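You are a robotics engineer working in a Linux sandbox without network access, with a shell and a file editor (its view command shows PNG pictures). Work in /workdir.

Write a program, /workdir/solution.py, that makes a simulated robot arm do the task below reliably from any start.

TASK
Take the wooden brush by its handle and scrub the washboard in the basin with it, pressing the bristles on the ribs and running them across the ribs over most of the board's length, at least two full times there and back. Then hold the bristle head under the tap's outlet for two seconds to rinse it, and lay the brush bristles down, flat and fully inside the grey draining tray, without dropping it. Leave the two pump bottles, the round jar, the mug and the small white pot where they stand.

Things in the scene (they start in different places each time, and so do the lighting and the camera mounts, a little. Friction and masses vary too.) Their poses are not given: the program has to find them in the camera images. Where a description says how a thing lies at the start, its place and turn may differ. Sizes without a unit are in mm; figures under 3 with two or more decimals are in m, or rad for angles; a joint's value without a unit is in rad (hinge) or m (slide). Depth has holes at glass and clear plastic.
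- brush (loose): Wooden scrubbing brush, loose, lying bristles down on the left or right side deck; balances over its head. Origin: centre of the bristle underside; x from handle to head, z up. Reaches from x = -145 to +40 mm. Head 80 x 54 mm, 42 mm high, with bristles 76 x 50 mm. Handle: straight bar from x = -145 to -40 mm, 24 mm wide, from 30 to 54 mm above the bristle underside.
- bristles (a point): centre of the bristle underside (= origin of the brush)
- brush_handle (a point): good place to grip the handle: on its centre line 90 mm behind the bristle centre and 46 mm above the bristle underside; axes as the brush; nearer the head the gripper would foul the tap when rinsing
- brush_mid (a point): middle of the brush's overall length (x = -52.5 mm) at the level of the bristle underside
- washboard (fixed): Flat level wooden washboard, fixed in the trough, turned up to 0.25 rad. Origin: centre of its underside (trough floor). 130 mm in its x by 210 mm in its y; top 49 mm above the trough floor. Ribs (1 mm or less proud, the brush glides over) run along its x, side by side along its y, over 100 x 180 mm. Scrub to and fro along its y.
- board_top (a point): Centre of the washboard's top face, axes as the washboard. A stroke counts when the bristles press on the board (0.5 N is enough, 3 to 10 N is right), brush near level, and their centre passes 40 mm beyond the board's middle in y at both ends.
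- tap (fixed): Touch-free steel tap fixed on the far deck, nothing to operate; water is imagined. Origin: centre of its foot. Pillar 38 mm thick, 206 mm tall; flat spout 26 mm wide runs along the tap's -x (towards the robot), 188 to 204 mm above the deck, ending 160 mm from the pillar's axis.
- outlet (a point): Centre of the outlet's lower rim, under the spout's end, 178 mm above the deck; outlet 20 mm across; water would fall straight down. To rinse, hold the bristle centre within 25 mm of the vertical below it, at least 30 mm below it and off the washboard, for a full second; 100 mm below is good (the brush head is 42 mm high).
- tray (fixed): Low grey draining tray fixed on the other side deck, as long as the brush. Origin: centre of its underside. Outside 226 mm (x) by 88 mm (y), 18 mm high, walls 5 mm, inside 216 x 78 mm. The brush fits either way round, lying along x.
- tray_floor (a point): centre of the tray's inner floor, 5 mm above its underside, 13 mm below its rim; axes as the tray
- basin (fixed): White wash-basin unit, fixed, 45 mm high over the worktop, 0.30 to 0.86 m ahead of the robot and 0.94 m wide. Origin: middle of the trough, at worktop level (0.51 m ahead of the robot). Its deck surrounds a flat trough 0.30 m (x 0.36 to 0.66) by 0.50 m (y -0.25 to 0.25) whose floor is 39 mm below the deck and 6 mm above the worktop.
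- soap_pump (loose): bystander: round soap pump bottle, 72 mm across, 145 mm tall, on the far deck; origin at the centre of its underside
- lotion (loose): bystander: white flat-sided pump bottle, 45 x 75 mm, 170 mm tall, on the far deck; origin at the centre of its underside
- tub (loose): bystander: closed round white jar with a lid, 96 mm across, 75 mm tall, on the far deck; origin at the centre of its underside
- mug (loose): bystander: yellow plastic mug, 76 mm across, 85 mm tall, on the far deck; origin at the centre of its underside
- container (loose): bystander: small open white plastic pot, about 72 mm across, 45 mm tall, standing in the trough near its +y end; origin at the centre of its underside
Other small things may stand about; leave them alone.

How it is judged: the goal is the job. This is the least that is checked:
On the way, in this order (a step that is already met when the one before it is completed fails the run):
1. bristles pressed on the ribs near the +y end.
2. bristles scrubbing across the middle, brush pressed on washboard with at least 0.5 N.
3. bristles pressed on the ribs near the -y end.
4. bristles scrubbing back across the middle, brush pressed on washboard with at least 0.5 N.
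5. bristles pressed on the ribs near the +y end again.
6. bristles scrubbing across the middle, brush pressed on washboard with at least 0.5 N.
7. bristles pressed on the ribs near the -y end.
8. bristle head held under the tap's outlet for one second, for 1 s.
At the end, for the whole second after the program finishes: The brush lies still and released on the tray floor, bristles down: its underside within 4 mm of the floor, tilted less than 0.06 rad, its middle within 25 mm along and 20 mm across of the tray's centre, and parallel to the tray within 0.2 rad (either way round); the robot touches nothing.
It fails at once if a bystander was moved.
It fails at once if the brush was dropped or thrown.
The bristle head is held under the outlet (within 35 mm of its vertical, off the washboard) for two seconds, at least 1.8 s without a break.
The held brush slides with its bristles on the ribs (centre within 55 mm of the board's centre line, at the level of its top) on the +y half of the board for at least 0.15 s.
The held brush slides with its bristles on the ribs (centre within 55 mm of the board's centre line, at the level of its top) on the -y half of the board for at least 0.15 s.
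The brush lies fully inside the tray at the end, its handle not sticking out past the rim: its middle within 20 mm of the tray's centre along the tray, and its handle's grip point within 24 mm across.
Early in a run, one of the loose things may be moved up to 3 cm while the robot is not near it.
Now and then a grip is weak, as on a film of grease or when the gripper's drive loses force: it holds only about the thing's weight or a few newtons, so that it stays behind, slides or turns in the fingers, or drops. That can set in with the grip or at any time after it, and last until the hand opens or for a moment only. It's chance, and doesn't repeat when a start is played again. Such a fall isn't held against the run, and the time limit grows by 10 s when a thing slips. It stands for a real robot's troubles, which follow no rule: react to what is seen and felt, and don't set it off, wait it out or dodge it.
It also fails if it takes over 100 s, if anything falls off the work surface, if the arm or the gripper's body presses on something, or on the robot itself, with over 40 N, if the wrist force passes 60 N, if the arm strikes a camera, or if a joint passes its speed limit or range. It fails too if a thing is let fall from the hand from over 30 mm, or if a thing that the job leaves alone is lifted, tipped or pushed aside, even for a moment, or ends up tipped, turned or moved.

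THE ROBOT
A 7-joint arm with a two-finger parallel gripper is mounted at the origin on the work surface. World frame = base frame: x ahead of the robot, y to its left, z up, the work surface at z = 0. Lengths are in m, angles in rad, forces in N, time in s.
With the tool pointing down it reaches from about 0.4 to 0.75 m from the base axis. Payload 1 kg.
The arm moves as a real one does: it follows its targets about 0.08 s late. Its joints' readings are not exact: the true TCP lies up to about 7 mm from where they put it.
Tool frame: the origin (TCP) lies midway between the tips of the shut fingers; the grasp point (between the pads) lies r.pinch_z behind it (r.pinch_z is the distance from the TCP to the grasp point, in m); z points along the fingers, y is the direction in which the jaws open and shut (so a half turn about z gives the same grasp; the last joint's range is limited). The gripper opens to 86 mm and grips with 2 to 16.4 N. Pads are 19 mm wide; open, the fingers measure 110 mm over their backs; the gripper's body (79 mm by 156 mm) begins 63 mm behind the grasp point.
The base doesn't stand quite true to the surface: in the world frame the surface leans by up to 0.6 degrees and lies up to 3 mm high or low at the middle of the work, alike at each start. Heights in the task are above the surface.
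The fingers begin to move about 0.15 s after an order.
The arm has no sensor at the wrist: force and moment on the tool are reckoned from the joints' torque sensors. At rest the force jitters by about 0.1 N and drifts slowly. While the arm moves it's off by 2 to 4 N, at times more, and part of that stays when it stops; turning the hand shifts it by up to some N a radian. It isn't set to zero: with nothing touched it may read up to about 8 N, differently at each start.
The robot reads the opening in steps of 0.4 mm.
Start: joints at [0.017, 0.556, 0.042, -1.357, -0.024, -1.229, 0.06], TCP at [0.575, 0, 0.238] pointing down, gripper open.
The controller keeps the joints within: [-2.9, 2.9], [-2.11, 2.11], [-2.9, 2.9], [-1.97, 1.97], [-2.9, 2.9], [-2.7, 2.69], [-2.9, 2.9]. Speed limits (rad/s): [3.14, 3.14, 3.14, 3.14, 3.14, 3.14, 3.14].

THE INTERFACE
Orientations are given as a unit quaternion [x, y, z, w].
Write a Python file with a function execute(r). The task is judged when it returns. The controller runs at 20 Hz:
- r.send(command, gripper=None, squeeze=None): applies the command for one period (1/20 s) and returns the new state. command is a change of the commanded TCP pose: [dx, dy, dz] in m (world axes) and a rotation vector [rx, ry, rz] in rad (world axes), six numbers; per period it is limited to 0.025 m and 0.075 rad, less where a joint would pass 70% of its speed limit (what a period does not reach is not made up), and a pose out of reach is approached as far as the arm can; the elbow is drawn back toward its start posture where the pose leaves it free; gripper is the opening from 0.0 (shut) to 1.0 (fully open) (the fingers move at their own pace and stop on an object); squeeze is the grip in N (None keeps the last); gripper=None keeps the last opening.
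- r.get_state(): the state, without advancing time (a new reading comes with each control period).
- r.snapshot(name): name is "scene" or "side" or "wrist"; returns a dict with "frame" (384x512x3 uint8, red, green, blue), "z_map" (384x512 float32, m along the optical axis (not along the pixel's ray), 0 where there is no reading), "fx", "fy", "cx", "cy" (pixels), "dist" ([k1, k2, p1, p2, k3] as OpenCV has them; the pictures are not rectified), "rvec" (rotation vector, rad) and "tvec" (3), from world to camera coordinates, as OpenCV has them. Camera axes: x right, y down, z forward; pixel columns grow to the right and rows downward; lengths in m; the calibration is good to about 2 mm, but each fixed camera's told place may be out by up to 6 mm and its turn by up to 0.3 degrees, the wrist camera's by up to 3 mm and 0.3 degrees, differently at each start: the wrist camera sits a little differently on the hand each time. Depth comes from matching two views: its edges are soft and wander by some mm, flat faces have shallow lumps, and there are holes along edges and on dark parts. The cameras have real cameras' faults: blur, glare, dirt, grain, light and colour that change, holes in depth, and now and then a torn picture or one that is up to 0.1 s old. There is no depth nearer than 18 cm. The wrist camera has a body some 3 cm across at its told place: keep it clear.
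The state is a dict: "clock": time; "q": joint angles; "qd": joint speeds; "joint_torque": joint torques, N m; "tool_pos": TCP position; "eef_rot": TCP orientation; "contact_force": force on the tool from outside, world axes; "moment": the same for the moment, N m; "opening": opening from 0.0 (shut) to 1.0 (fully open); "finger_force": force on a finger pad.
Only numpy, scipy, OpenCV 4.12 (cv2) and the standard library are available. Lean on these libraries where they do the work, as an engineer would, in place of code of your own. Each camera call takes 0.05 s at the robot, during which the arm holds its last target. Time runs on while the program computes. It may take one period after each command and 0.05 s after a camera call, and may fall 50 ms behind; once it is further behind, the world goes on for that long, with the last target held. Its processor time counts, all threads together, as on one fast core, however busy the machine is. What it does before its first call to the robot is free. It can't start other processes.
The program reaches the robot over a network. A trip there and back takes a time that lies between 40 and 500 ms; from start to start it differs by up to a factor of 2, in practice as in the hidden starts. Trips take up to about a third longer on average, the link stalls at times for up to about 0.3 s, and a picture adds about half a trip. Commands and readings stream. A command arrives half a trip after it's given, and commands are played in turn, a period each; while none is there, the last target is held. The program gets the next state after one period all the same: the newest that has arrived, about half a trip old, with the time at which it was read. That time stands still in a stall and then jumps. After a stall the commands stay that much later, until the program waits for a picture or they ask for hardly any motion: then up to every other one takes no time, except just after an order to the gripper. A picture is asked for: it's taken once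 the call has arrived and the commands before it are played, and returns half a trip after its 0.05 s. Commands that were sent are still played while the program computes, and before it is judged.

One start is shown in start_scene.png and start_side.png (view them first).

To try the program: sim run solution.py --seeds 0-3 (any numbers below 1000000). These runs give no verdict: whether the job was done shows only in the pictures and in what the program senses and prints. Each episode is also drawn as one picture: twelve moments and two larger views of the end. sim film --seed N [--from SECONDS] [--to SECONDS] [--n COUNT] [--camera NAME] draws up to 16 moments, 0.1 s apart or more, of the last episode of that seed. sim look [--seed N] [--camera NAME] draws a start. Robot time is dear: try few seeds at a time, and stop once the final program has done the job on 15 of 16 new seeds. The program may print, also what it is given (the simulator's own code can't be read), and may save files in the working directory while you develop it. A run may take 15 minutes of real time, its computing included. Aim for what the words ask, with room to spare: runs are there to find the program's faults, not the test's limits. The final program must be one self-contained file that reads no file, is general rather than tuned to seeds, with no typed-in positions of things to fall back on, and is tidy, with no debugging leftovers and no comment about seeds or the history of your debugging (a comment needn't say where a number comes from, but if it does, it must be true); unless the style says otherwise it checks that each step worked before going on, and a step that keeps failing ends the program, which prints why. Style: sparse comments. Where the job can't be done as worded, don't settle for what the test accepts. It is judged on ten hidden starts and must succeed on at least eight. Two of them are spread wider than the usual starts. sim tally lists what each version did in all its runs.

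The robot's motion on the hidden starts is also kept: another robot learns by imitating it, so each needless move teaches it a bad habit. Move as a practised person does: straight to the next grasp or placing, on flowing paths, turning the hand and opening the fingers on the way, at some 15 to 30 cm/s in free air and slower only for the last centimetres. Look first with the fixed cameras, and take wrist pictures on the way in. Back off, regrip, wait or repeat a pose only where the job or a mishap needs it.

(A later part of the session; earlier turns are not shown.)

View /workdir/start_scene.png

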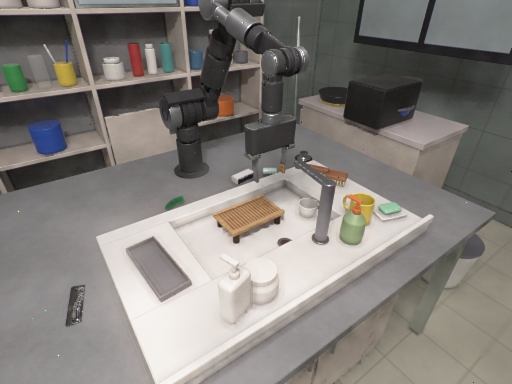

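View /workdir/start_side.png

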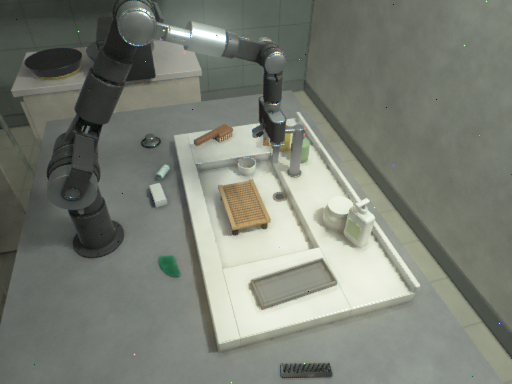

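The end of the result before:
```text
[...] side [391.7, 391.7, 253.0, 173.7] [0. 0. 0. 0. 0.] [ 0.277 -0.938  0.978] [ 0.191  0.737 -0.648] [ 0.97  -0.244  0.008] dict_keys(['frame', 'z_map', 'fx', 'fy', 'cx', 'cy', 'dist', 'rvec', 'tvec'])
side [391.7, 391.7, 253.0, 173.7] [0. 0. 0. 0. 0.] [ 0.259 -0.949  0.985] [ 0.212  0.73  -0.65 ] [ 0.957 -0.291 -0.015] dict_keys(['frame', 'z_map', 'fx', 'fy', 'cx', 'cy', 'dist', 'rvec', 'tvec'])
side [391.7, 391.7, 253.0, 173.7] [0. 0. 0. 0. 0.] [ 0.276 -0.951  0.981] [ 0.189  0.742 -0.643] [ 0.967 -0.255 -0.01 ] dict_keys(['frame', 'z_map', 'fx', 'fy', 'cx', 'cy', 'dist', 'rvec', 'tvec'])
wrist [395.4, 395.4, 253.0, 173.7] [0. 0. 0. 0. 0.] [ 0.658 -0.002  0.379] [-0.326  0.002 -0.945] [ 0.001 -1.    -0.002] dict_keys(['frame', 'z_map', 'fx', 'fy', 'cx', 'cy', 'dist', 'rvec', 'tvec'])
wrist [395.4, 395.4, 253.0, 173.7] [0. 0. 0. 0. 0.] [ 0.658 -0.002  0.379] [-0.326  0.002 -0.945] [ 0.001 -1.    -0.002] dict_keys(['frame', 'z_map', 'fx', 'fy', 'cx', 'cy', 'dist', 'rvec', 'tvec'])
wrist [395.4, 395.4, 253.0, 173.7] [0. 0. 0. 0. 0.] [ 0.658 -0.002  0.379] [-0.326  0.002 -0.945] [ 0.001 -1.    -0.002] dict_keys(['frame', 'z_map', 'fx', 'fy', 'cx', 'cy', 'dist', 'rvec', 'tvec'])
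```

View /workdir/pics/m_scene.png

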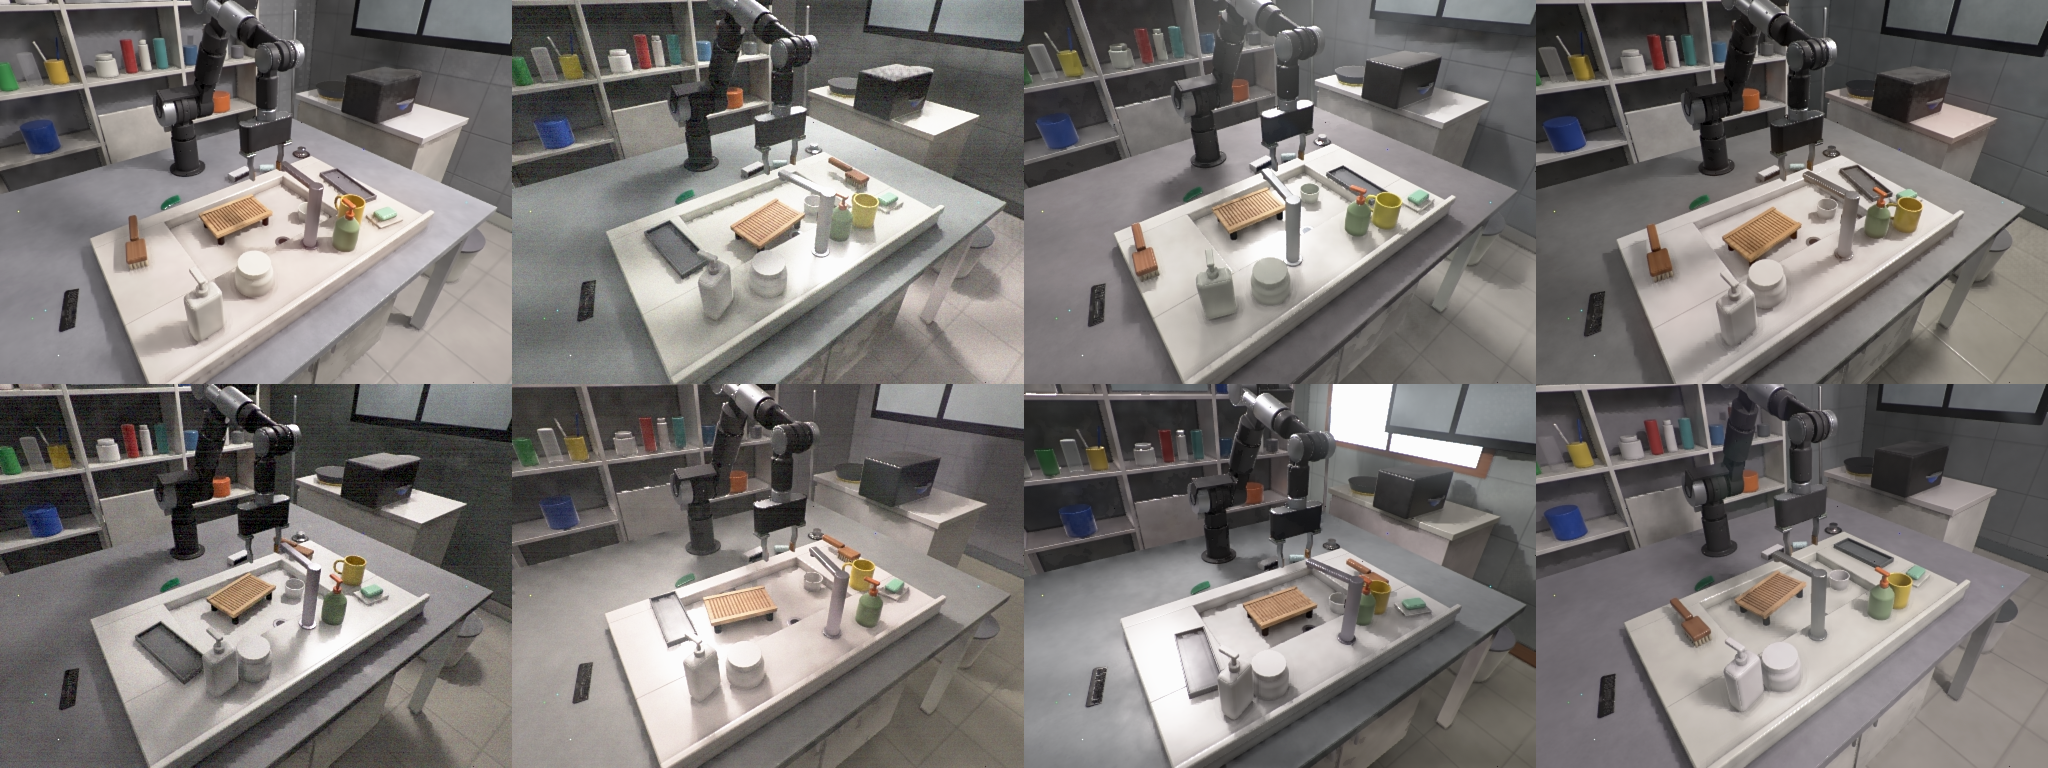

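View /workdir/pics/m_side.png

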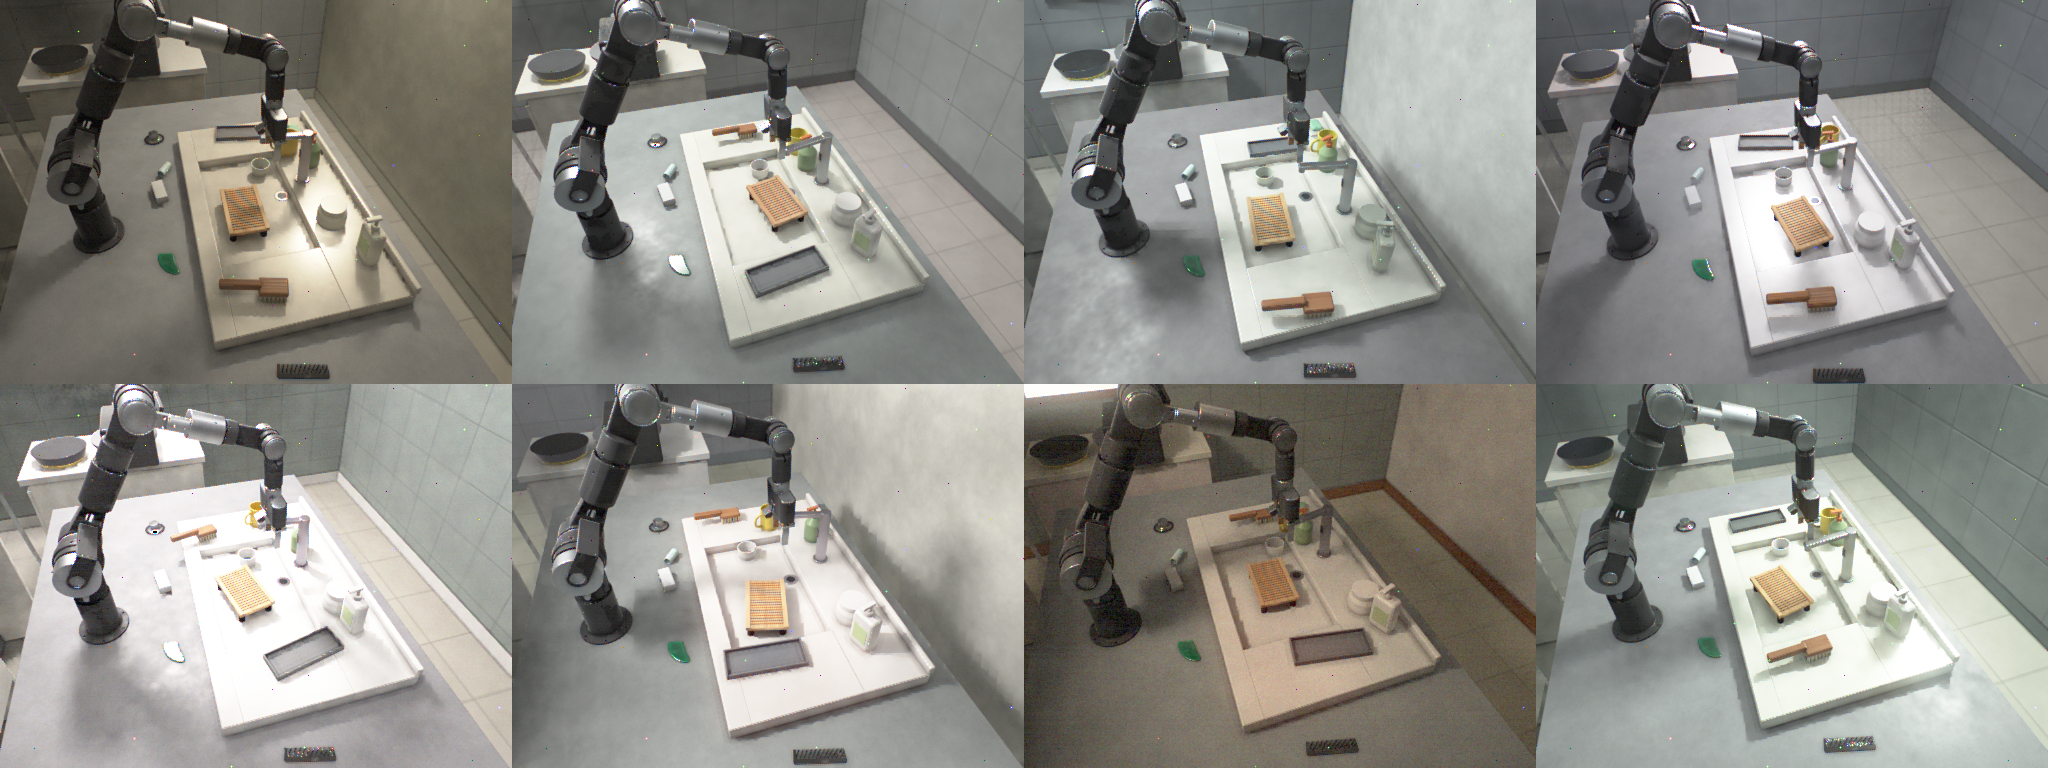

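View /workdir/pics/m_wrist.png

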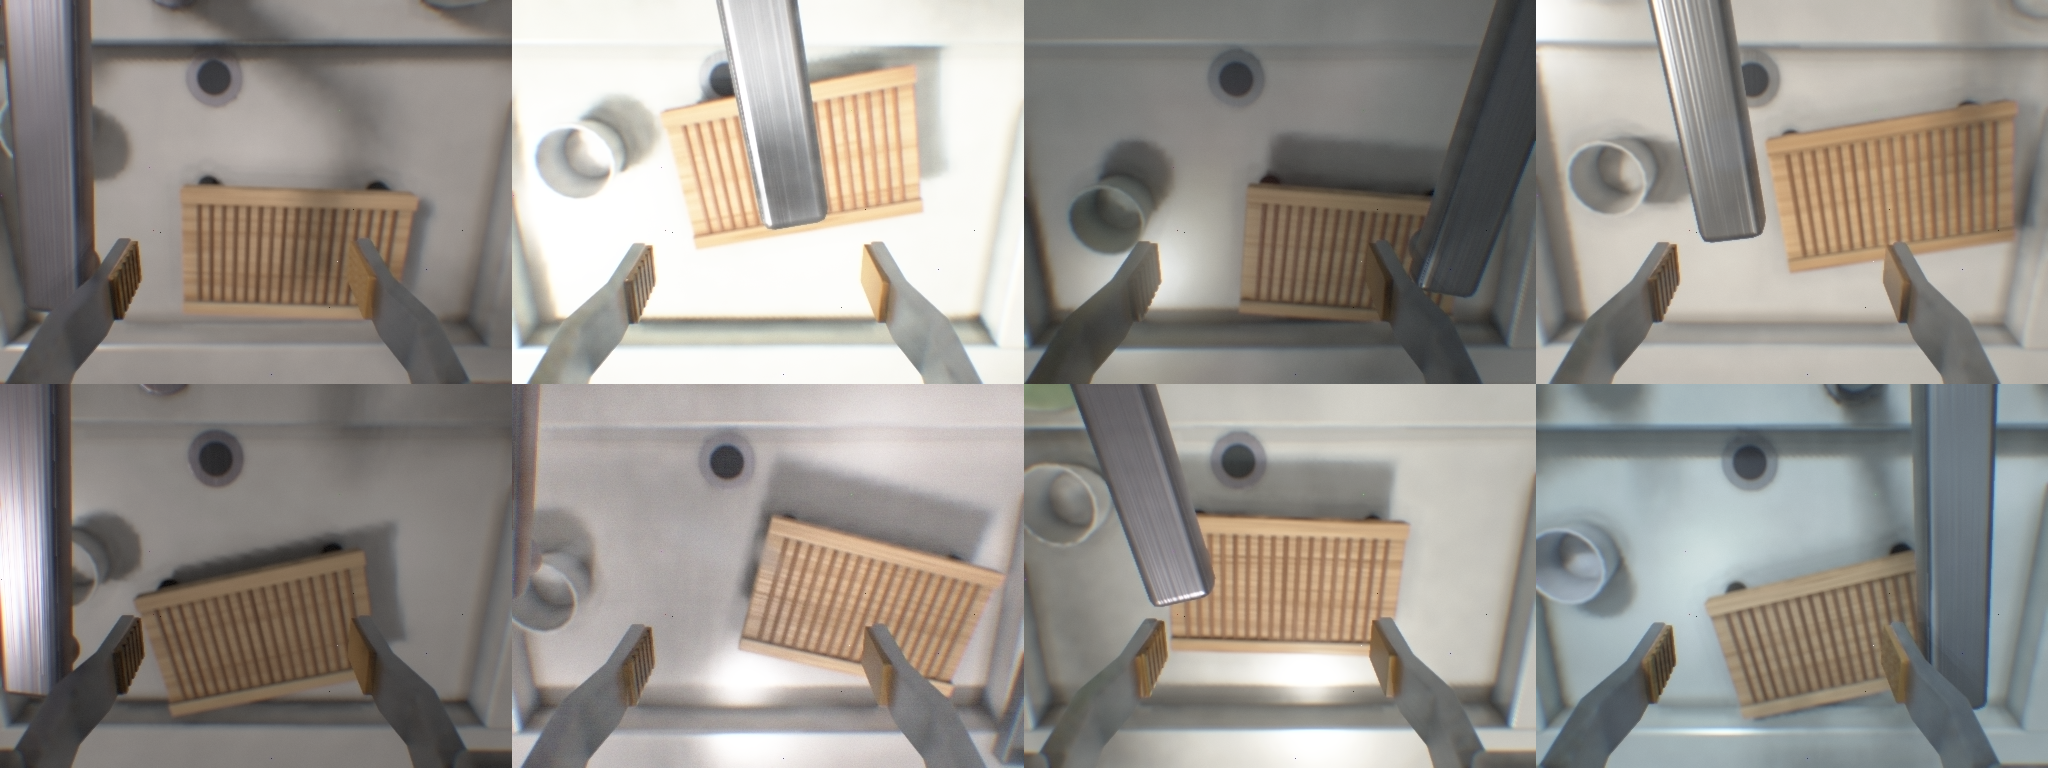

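```bash
cd /workdir; cat > dev/top.py <<'E'
import pickle,glob,cv2,numpy as np,sys
def cloud(c):
    K=np.array([[c['fx'],0,c['cx']],[0,c['fy'],c['cy']],[0,0,1]])
    v,u=np.mgrid[:384,:512]
    n=cv2.undistortPoints(np.stack([u,v],-1).reshape(-1,1,2).astype(np.float32),K,np.array(c['dist'])).reshape(-1,2)
    z=c['z_map'].ravel();R=cv2.Rodrigues(np.array(c['rvec']))[0]
    P=(np.c_[n*z[:,None],z]-c['tvec'])@R
    return P[z>0],c['frame'].reshape(-1,3)[z>0]
def top(c,res=.002,zr=(0,.12),zmax=.27):
    P,C=cloud(c);m=(P[:,2]<zmax)&(P[:,2]>-.02);P,C=P[m],C[m]
    o=np.argsort(P[:,2]);P,C=P[o],C[o]
    H,W=int(.62/res),int(1./res)
    i=((.88-P[:,0])/res).astype(int);j=((.5-P[:,1])/res).astype(int)
    m=(i>=0)&(i<H)&(j>=0)&(j<W)
    a=np.zeros((H,W,3),np.uint8);b=a.copy()
    a[i[m],j[m]]=C[m][:,::-1]
    b[i[m],j[m]]=cv2.applyColorMap(np.clip((P[m,2]-zr[0])/(zr[1]-zr[0])*255,0,255).astype(np.uint8)[:,None],cv2.COLORMAP_TURBO)[:,0]
    return np.vstack([a,b])
if __name__=='__main__':
    fs=sorted(glob.glob('data/g*.pkl'))
    rows=[]
    for k in map(int,sys.argv[1:]):
        d=pickle.load(open(fs[k],'rb'))
        rows.append(np.hstack([top(d[n+'0']) for n in('scene','side','wrist')]))
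    cv2.imwrite('pics/top.png',np.vstack(rows))
E
python3 dev/top.py 0 6
```

View /workdir/pics/top.png

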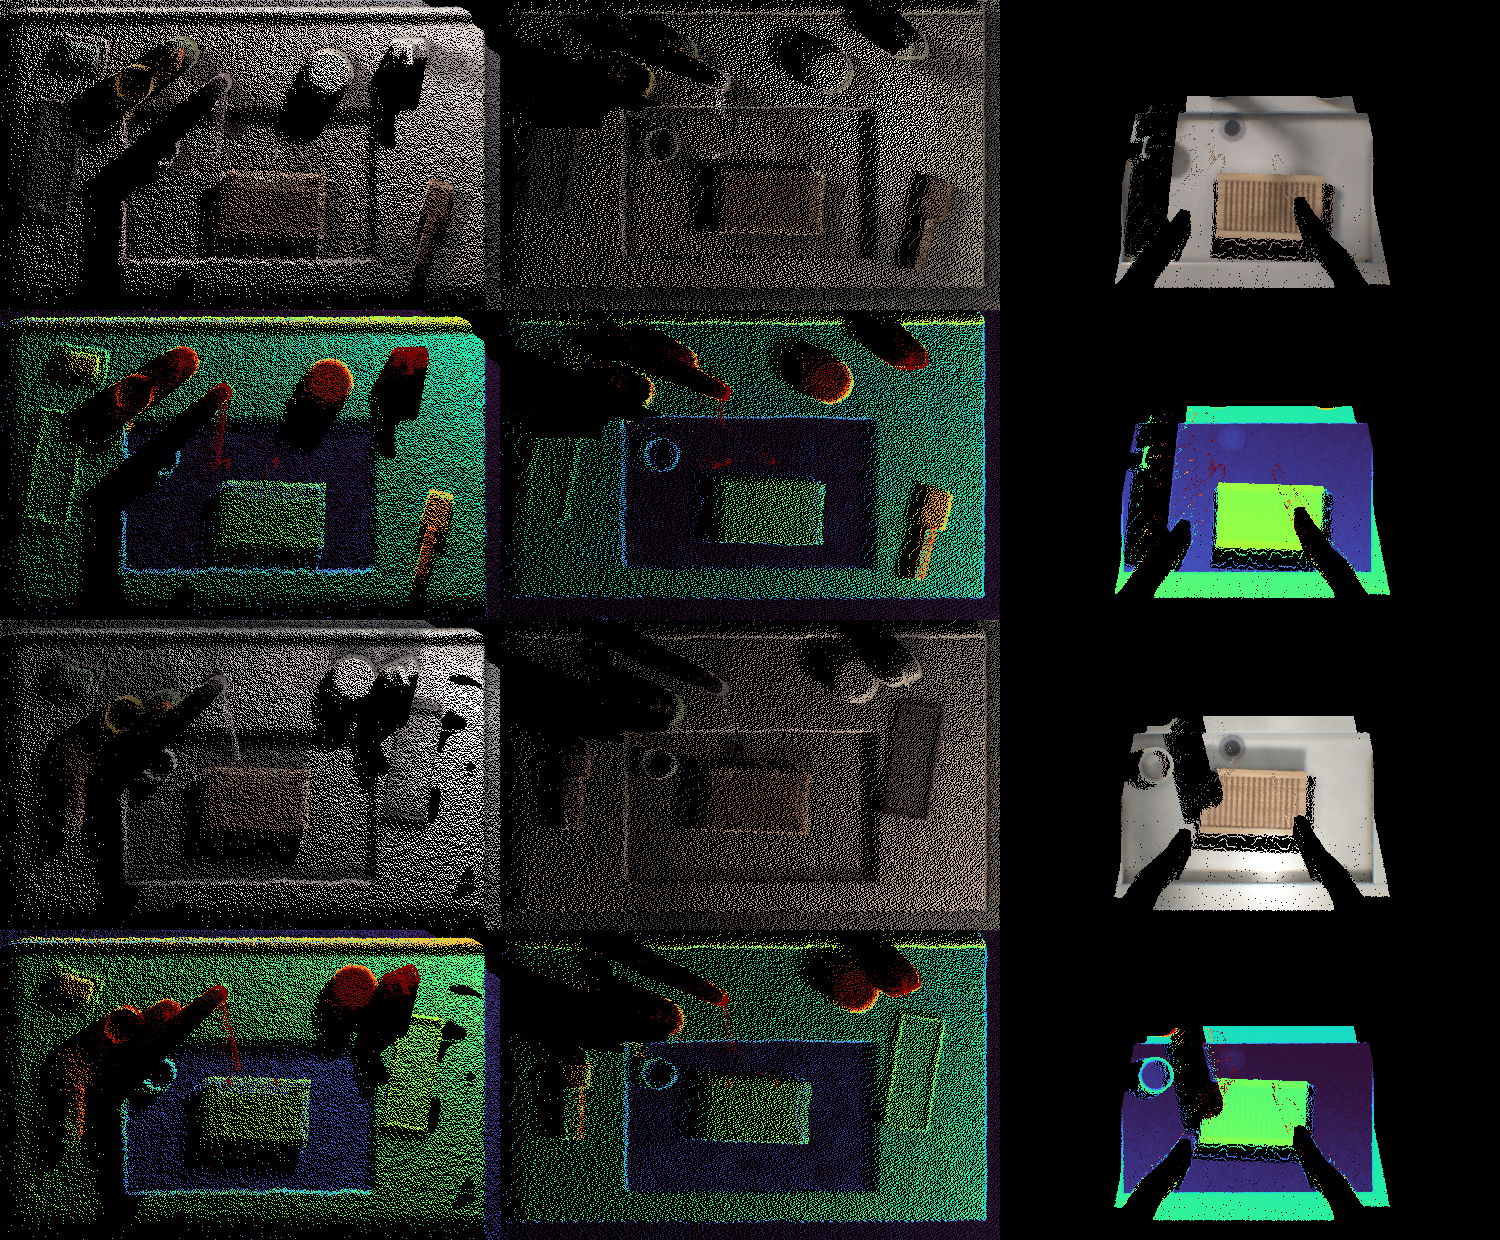

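```bash
cd /workdir; cat > dev/tapv.py <<'E'
import sys; sys.path.insert(0,'dev')
from top import *
fs=sorted(glob.glob('data/g*.pkl'))
rows=[]
for f in fs:
    d=pickle.load(open(f,'rb'))
    a=np.zeros((2,300,250,3),np.uint8)
    for n,col in(('scene',(0,255,0)),('side',(0,0,255)),('wrist',(255,128,0))):
        P,C=cloud(d[n+'0'])
        m=(P[:,2]>.2)&(P[:,2]<.29)&(P[:,0]>.51)&(P[:,0]<.8)&(abs(P[:,1])<.124)
        P=P[m]
        a[0,((.805-P[:,0])*1000).astype(int),((.125-P[:,1])*1000).astype(int)]=col
        a[1,((.805-P[:,0])*1000).astype(int),((P[:,2]-.19)*2000).astype(int)]=col
    a[1,:,int((.249-.19)*2000)]=80;a[1,:,int((.233-.19)*2000)]=80
    rows.append(np.hstack(a))
cv2.imwrite('pics/top.png',np.vstack([np.hstack(rows[:4]),np.hstack(rows[4:8])]))
rows=[]
for f in fs[:8]:
    d=pickle.load(open(f,'rb'))
    rows.append(np.vstack([cv2.resize(d['scene0']['frame'][110:270,220:380,::-1],None,fx=3,fy=3,interpolation=cv2.INTER_CUBIC),cv2.resize(d['side0']['frame'][90:210,210:370,::-1],None,fx=3,fy=3,interpolation=cv2.INTER_CUBIC)]))
cv2.imwrite('pics/z.png',np.hstack(rows[:4]))
E
python3 dev/tapv.py
```

View /workdir/pics/top.png

View /workdir/pics/z.png

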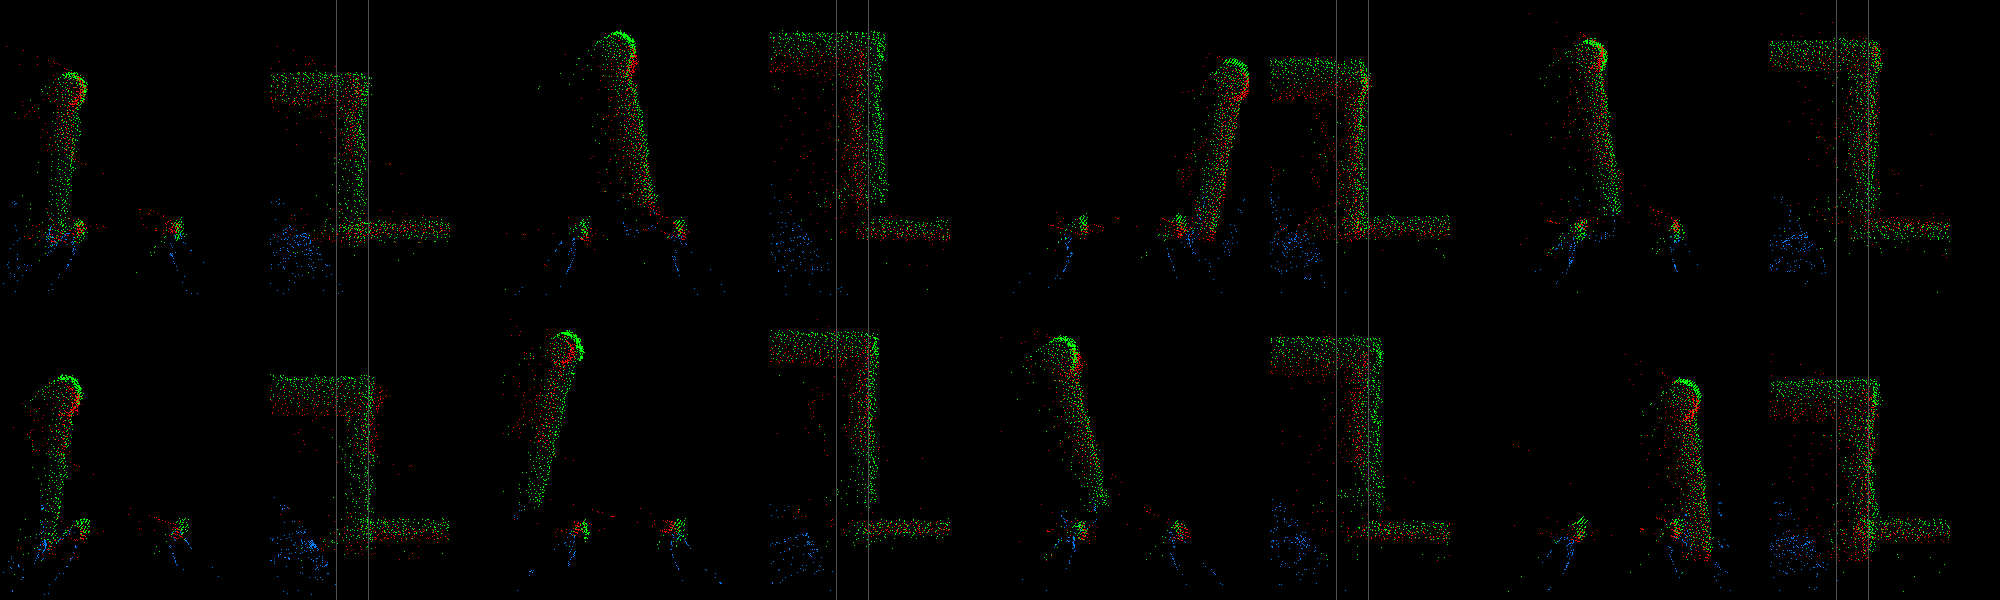

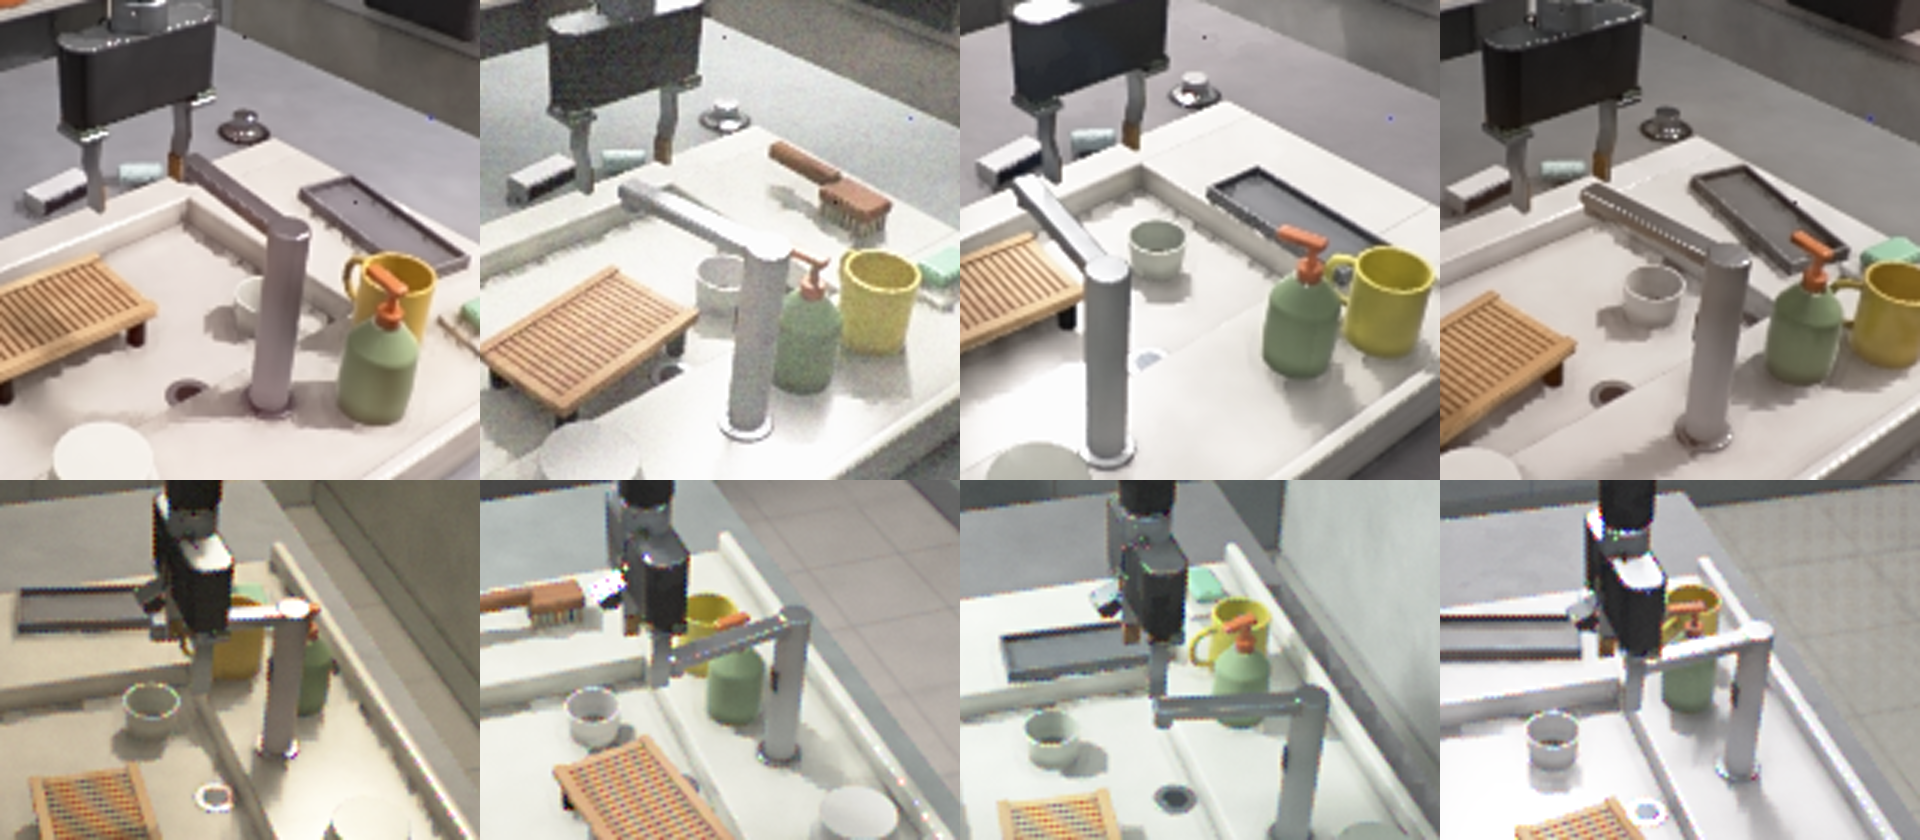

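```bash
cd /workdir; cat > dev/kin.py <<'E'
import pickle, glob, numpy as np
from scipy.spatial.transform import Rotation as Ro
def execute(r):
    L=[];S=[]
    cur=[np.array([.575,0,.238]),Ro.from_rotvec([np.pi,0,0])]
    def go(p,yaw,pitch,T,wait=0):
        R=Ro.from_euler('ZY',[yaw,pitch])*Ro.from_rotvec([np.pi,0,0])
        p=np.array(p);n=int(T*20);dp=p-cur[0];dr=(R*cur[1].inv()).as_rotvec();p0,R0=cur
        t=np.linspace(0,1,n+1);s=t**3*(10-15*t+6*t*t)
        for k in range(n+wait):
            ds=s[k+1]-s[k] if k<n else 0
            st=r.send(np.r_[dp*ds,dr*ds]);ss=s[min(k+1,n)]
            L.append((st,p0+dp*ss,(Ro.from_rotvec(dr*ss)*R0).as_quat()))
        cur[:]=[p,R]
    go([.53,0,.29],0,0,.7,10)
    go([.46,.33,.22],0,0,2,12);S.append((r.snapshot('wrist'),r.get_state()))
    go([.46,.0,.22],0.5,0.3,2)
    go([.46,-.33,.22],0,0,2,12);S.append((r.snapshot('wrist'),r.get_state()))
    go([.42,-.0,.13],0,0,2,12)
    go([.34,-.0,.13],0,0,1.5,12)
    go([.44,-.0,.2],-.8,-.3,1.5,12)
    pickle.dump((L,S),open('/workdir/data/kin%d.pkl'%len(glob.glob('/workdir/data/kin*')),'wb'))
E
sim run dev/kin.py --seeds 0-1
cat > dev/fit.py <<'E'
import pickle,numpy as np,cv2
from scipy.spatial.transform import Rotation as Ro
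from scipy.optimize import least_squares
np.set_printoptions(precision=4,suppress=True,linewidth=200)
L,S=pickle.load(open('data/kin0.pkl','rb'))
for i,(s,p,q) in enumerate(L):
    if i%6==0: print(i,round(s['clock'],2),p,((s['tool_pos']-p)*1000).round(1),(Ro.from_quat(s['eef_rot'])*Ro.from_quat(q).inv()).as_rotvec().round(3),s['q'].round(2),s['contact_force'].round(1),s['moment'].round(2))
def fk(q,l,sg):
    R=np.eye(3);p=np.zeros(3)
    for i,(ax,d) in enumerate(zip('zyzyzyz',[l[0],0,l[1],0,l[2],0,l[3]])):
        R=R@Ro.from_euler(ax,q[i]*sg[i]).as_matrix();p=p+R[:,2]*d
    return p,R
import itertools
res=[]
for sg in itertools.product([1,-1],repeat=7):
    e=[];M=[]
    for s,_,_ in L[::25]:
        M.append(Ro.from_matrix(fk(s['q'],[0]*4,sg)[1]).inv()*Ro.from_quat(s['eef_rot']))
    res.append((max((m*M[0].inv()).magnitude() for m in M),sg,M[0].as_rotvec()))
res.sort(key=lambda a:a[0]);print(res[:4])
for _,sg,_ in res[:2]:
  o=least_squares(lambda l:np.concatenate([fk(s['q'],l,sg)[0]-s['tool_pos'] for s,_,_ in L[::8]]),[.3,.3,.3,.3]);print(sg,o.x,abs(o.fun).max())
ims=[]
for k in (0,1):
    L,S=pickle.load(open('data/kin%d.pkl'%k,'rb'))
    for c,s in S:
        R=cv2.Rodrigues(np.array(c['rvec']))[0];Rt=Ro.from_quat(s['eef_rot']).as_matrix()
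        print(Rt.T@(-R.T@c['tvec']-s['tool_pos']),Ro.from_matrix(Rt.T@R.T).as_rotvec())
        ims.append(np.vstack([c['frame'][...,::-1],cv2.applyColorMap(np.clip((c['z_map']-.2)/.2*255,0,255).astype(np.uint8),cv2.COLORMAP_TURBO)]))
cv2.imwrite('pics/z.png',np.hstack(ims))
E
python3 dev/fit.py
```

View /workdir/pics/z.png

```text
seed 0: ran (17.49 s)
  peaks (forces smoothed over 0.04 s; joint_speed as a share of its limit): {'wrist_N': 1.03, 'joint_speed': 0.33}
seed 1: ran (17.3 s)
  peaks (forces smoothed over 0.04 s; joint_speed as a share of its limit): {'wrist_N': 0.91, 'joint_speed': 0.33}
seed 0 drawn, picture: /workdir/pics/film_10_0.png
seed 1 drawn, picture: /workdir/pics/film_10_1.png
2 run
0 0.0 [0.5749 0.     0.2382] [-3.5  1.2 -2.7] [0.002 0.009 0.001] [ 0.02  0.56  0.04 -1.37 -0.02 -1.23  0.06] [ 1.3  1.  -1.7] [ 0.1  -0.2  -0.05]
6 0.23 [0.5525 0.     0.264 ] [ 18.8   1.1 -28.4] [0.002 0.009 0.001] [ 0.02  0.56  0.04 -1.37 -0.02 -1.23  0.06] [ 1.   0.5 -2.3] [-0.   -0.12 -0.04]
12 0.53 [0.5301 0.     0.2898] [ 24.2  -0.6 -27.3] [-0.     0.    -0.001] [ 0.02  0.5   0.03 -1.39 -0.02 -1.26  0.06] [ 0.8  0.9 -2.8] [ 0.04 -0.08 -0.02]
18 0.84 [0.53 0.   0.29] [ 0.5 -0.2  2. ] [-0.    -0.004 -0.   ] [ 0.03  0.43  0.02 -1.41 -0.01 -1.3   0.05] [ 1.2  2.  -1.7] [ 0.27 -0.16 -0.03]
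24 1.12 [0.53 0.   0.29] [-0.4 -0.1  1.1] [-0.    -0.001 -0.   ] [ 0.03  0.43  0.02 -1.41 -0.01 -1.3   0.05] [ 1.6  1.6 -2.5] [ 0.14 -0.25 -0.06]
30 1.43 [0.5272 0.0134 0.2872] [  2.4 -13.3   4.2] [ 0.    -0.001  0.   ] [ 0.03  0.43  0.02 -1.41 -0.01 -1.3   0.05] [ 1.6  1.3 -1.5] [ 0.17 -0.25 -0.05]
36 1.73 [0.5162 0.0652 0.2762] [ 11.3 -54.1  11.5] [-0.001  0.002 -0.001] [ 0.06  0.43  0.02 -1.42 -0.01 -1.29  0.07] [ 1.6  1.  -2.8] [ 0.07 -0.21 -0.06]
42 2.03 [0.4983 0.1496 0.2583] [ 18.2 -90.3  16.6] [-0.001  0.006 -0.007] [ 0.15  0.42  0.02 -1.47 -0.01 -1.26  0.17] [ 1.1  1.4 -2.6] [ 0.15 -0.09 -0.  ]
48 2.34 [0.4793 0.2392 0.2393] [ 19.  -93.4  21.6] [ 0.002 -0.001 -0.007] [ 0.31  0.42  0.04 -1.51 -0.01 -1.21  0.35] [ 1.4  0.9 -3.2] [-0.03 -0.17 -0.06]
54 2.63 [0.4655 0.304  0.2255] [ 10.6 -71.6  14.3] [-0.001  0.007 -0.004] [ 0.46  0.46  0.06 -1.51 -0.03 -1.18  0.53] [ 1.4  0.9 -2.8] [-0.02 -0.26 -0.09]
60 2.93 [0.4603 0.3288 0.2203] [  1.9 -29.5   5. ] [-0.002  0.007 -0.003] [ 0.57  0.51  0.08 -1.47 -0.04 -1.17  0.65] [ 2.1  2.3 -2.3] [ 0.27 -0.33 -0.07]
66 3.24 [0.46 0.33 0.22] [-0.4 -2.   0.3] [-0.     0.001 -0.001] [ 0.61  0.54  0.09 -1.44 -0.05 -1.17  0.7 ] [ 1.   0.8 -1.8] [ 0.02 -0.17 -0.05]
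72 3.52 [0.46 0.33 0.22] [-0.2  1.1  0.4] [ 0.001 -0.     0.002] [ 0.61  0.54  0.09 -1.43 -0.05 -1.17  0.7 ] [ 0.   1.4 -1.8] [0.15 0.06 0.02]
78 4.26 [0.46   0.3288 0.22  ] [0.  1.3 0.5] [ 0.    -0.001 -0.002] [ 0.62  0.55  0.07 -1.43 -0.04 -1.17  0.7 ] [ 0.2  1.8 -2.3] [0.19 0.03 0.05]
84 4.55 [0.46  0.304 0.22 ] [-0.  25.4  0.5] [ 0.006 -0.022 -0.036] [ 0.62  0.55  0.07 -1.43 -0.04 -1.17  0.69] [ 0.3  1.8 -1.8] [0.18 0.   0.02]
90 4.85 [0.46   0.2392 0.22  ] [-0.1 69.9 -2.2] [ 0.014 -0.057 -0.095] [ 0.59  0.54  0.07 -1.45 -0.03 -1.18  0.62] [ 0.5  1.3 -2.8] [ 0.11 -0.06 -0.02]
96 5.16 [0.46   0.1496 0.22  ] [ 0.9 94.6 -1.4] [ 0.021 -0.081 -0.132] [ 0.48  0.51  0.07 -1.5  -0.02 -1.22  0.41] [-1.9  1.7 -2.2] [0.2  0.22 0.06]
102 5.46 [0.46   0.0652 0.22  ] [ 1.2 90.1 -1.2] [ 0.024 -0.076 -0.13 ] [ 0.33  0.49  0.06 -1.53 -0.02 -1.28  0.13] [-1.7  1.9 -2.8] [0.29 0.11 0.02]
108 5.75 [0.46   0.0134 0.22  ] [ 2.3 58.4  2.4] [ 0.019 -0.057 -0.085] [ 0.2   0.49  0.05 -1.54 -0.07 -1.33 -0.12] [-2.   2.  -1.9] [ 0.38  0.16 -0.02]
114 6.05 [0.46 0.   0.22] [-0.9 16.9  0.6] [ 0.008 -0.015 -0.025] [ 0.13  0.51  0.03 -1.54 -0.11 -1.36 -0.28] [-3.5  1.5 -2.9] [ 0.32  0.3  -0.  ]
120 6.35 [ 0.46   -0.0053  0.22  ] [-0.2  6.5  0.5] [0.001 0.004 0.008] [ 0.11  0.52  0.03 -1.53 -0.12 -1.37 -0.33] [-2.4  1.8 -2.9] [ 0.34  0.11 -0.03]
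126 6.66 [ 0.46   -0.0434  0.22  ] [ 0.3 39.3  0.7] [-0.01   0.035  0.062] [ 0.11  0.52  0.02 -1.53 -0.12 -1.37 -0.33] [-2.9  3.2 -2.4] [ 0.48  0.19 -0.07]
132 6.95 [ 0.46   -0.1193  0.22  ] [ 0.9 78.8 -1.1] [-0.019  0.073  0.12 ] [ 0.05  0.51 -0.02 -1.55 -0.11 -1.33 -0.37] [-3.5  1.4 -2.1] [0.2  0.33 0.05]
138 7.25 [ 0.46   -0.2107  0.22  ] [-0.1 95.3 -0.4] [-0.023  0.089  0.145] [-0.08  0.5  -0.07 -1.56 -0.08 -1.26 -0.44] [-1.2  0.7 -4. ] [ 0.02 -0.03  0.02]
144 7.55 [ 0.46   -0.2866  0.22  ] [-3.5 80.   2.1] [-0.019  0.074  0.119] [-0.27  0.51 -0.1  -1.52 -0.03 -1.2  -0.53] [-0.7  2.8 -2.6] [ 0.41  0.04 -0.01]
150 7.86 [ 0.46   -0.3247  0.22  ] [-5.6 37.6  1.8] [-0.011  0.04   0.053] [-0.43  0.55 -0.1  -1.45  0.02 -1.18 -0.59] [ 1.5  1.1 -1.6] [ 0.18 -0.28 -0.07]
156 8.15 [ 0.46 -0.33  0.22] [-4.7  3.8  1.4] [-0.004  0.01   0.003] [-0.52  0.57 -0.09 -1.4   0.04 -1.18 -0.61] [ 0.8  1.8 -2.1] [ 0.21 -0.11 -0.01]
162 8.44 [ 0.46 -0.33  0.22] [0.  1.  0.4] [ 0.002 -0.     0.002] [-0.54  0.58 -0.07 -1.39  0.05 -1.18 -0.62] [-0.4  1.3 -1.3] [0.13 0.07 0.04]
168 9.17 [ 0.46 -0.33  0.22] [ 0.5 -0.4 -0.1] [0. 0. 0.] [-0.55  0.58 -0.05 -1.39  0.03 -1.18 -0.6 ] [ 0.1  1.1 -2.1] [0.08 0.02 0.01]
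174 9.45 [ 0.4584 -0.3166  0.2164] [  1.6 -13.5   4.1] [-0.  0. -0.] [-0.55  0.57 -0.05 -1.39  0.03 -1.18 -0.6 ] [ 0.1  0.9 -2. ] [0.07 0.01 0.  ]
180 9.77 [ 0.4521 -0.2648  0.2022] [  5.1 -58.9  15.6] [-0.002 -0.001 -0.006] [-0.54  0.56 -0.05 -1.42  0.03 -1.16 -0.59] [-0.1 -1.1 -1.5] [-0.16  0.    0.  ]
186 10.06 [ 0.4419 -0.1804  0.1792] [ 12.8 -95.3  26.5] [-0.001 -0.     0.005] [-0.46  0.52 -0.05 -1.53  0.03 -1.09 -0.53] [ 1.8  1.8 -1.5] [ 0.21 -0.22 -0.03]
192 10.37 [ 0.431  -0.0908  0.1548] [  14.1 -101.5   29.2] [-0.001 -0.002  0.006] [-0.31  0.46 -0.07 -1.71  0.04 -0.97 -0.4 ] [ 0.1  1.1 -1.7] [ 0.12 -0.01  0.  ]
198 10.68 [ 0.4232 -0.026   0.1371] [ 10.8 -72.3  21.9] [-0.001 -0.003  0.009] [-0.11  0.42 -0.08 -1.86  0.04 -0.86 -0.22] [ 0.3  1.3 -2.4] [ 0.09 -0.01  0.01]
204 10.97 [ 0.4202 -0.0012  0.1303] [  6.5 -29.   13.3] [ 0.001 -0.01   0.011] [ 0.07  0.42 -0.11 -1.93  0.06 -0.79 -0.09] [ 1.5  1.7 -2.6] [ 0.11 -0.23 -0.06]
210 11.27 [0.42 0.   0.13] [ 2.4 -0.5  4.8] [ 0.002 -0.009  0.008] [ 0.16  0.44 -0.14 -1.94  0.09 -0.76 -0.04] [-0.7  1.3 -2.6] [0.07 0.16 0.05]
216 11.55 [0.42 0.   0.13] [ 0.5 -0.2  1.2] [-0.    -0.002  0.001] [ 0.17  0.45 -0.15 -1.94  0.09 -0.76 -0.03] [ 0.4  1.9 -2.6] [0.16 0.02 0.03]
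222 11.88 [0.4193 0.     0.13  ] [ 0.8 -0.1  0.5] [-0. -0. -0.] [ 0.17  0.45 -0.15 -1.94  0.09 -0.76 -0.03] [ 0.8  1.5 -2.7] [ 0.15 -0.11 -0.02]
228 12.17 [0.407 0.    0.13 ] [12.8  0.1  0.5] [ 0.    -0.    -0.001] [ 0.17  0.45 -0.15 -1.94  0.09 -0.76 -0.03] [ 1.2  1.6 -2.9] [ 0.12 -0.16 -0.03]
234 12.47 [0.38 0.   0.13] [29.7 -0.1  0.6] [ 0.    -0.    -0.001] [ 0.22  0.45 -0.22 -1.95  0.14 -0.75 -0.07] [ 1.5  1.8 -2.3] [ 0.17 -0.21 -0.04]
240 12.77 [0.353 0.    0.13 ] [32.2  0.3  0.8] [ 0.001 -0.004 -0.   ] [ 0.4   0.49 -0.45 -1.96  0.31 -0.75 -0.23] [ 2.1  2.7 -2.2] [ 0.39 -0.32 -0.05]
246 13.07 [0.3407 0.     0.13  ] [15.8  1.   0.5] [ 0.001 -0.003  0.002] [ 0.61  0.6  -0.76 -1.97  0.58 -0.8  -0.48] [ 2.   1.9 -1.6] [ 0.26 -0.31 -0.05]
252 13.37 [0.34 0.   0.13] [ 2.5  0.9 -0.3] [-0.002 -0.001  0.002] [ 0.71  0.71 -0.95 -1.97  0.76 -0.87 -0.66] [-0.3  0.7 -1.9] [0.02 0.08 0.02]
258 13.67 [0.34 0.   0.13] [0.4 0.5 0.2] [-0.    -0.     0.001] [ 0.72  0.72 -0.97 -1.97  0.78 -0.89 -0.68] [-0.2  1.4 -2.4] [0.12 0.09 0.02]
264 13.97 [0.3409 0.     0.1306] [-0.8  0.2 -0.2] [0.001 0.002 0.007] [ 0.72  0.72 -0.97 -1.97  0.78 -0.89 -0.68] [-0.9  1.3 -2.1] [0.15 0.16 0.04]
270 14.27 [0.3563 0.     0.1414] [-16.3   0.  -10.8] [0.019 0.046 0.129] [ 0.72  0.72 -0.97 -1.97  0.78 -0.89 -0.68] [-1.1  1.7 -2.2] [0.22 0.18 0.09]
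276 14.57 [0.39  0.    0.165] [-39.8  -0.8 -25.7] [0.047 0.107 0.283] [ 0.75  0.74 -1.02 -1.95  0.81 -0.89 -0.57] [ 1.1  1.  -2.6] [ 0.07 -0.1  -0.02]
282 14.87 [0.4237 0.     0.1886] [-42.4  -0.7 -27.8] [0.051 0.115 0.303] [ 0.83  0.79 -1.13 -1.89  0.86 -0.91 -0.32] [ 2.8 -0.1 -2.3] [-0.03 -0.31 -0.09]
288 15.17 [0.4391 0.     0.1994] [-22.7  -0.2 -14.9] [0.027 0.061 0.151] [ 0.9   0.89 -1.25 -1.81  0.91 -0.94 -0.03] [ 3.5 -1.4 -2. ] [-0.15 -0.32 -0.11]
294 15.45 [0.44 0.   0.2 ] [-4.7  0.9 -3.8] [0.009 0.011 0.014] [ 0.92  0.94 -1.3  -1.77  0.92 -0.95  0.15] [ 5.3 -1.2 -2.3] [-0.08 -0.48 -0.06]
300 15.77 [0.44 0.   0.2 ] [-1.5 -1.5 -0.3] [-0.003  0.003 -0.005] [ 0.92  0.93 -1.28 -1.76  0.88 -0.93  0.2 ] [ 6.8 -1.3 -2.3] [-0.04 -0.77  0.01]
[(4.74441381205546e-16, (1, 1, 1, -1, 1, -1, 1), array([ 0.    , -0.    ,  3.1416])), (0.6186842710614501, (1, -1, 1, 1, 1, 1, 1), array([0.0278, 0.0068, 3.1415])), (0.848312449836053, (1, 1, 1, 1, -1, 1, 1), array([ 1.6254, -0.0982, -2.6764])), (0.8599617725797274, (1, -1, 1, -1, -1, -1, 1), array([-1.6475,  0.0921, -2.6597]))]
(1, 1, 1, -1, 1, -1, 1) [0.2147 0.3699 0.3709 0.1518] 0.06800013869296784
(1, -1, 1, 1, 1, 1, 1) [ 0.2354 -0.3993 -0.3405 -0.1456] 0.18341274602126934
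[ 0.0858  0.0024 -0.1445] [-0.2532 -0.2531  1.5551]
[ 0.0864  0.0028 -0.1446] [-0.2531 -0.2525  1.5551]
[ 0.0858  0.0025 -0.1445] [-0.2533 -0.2531  1.5551]
[ 0.0864  0.0028 -0.1448] [-0.2531 -0.2519  1.5553]
```

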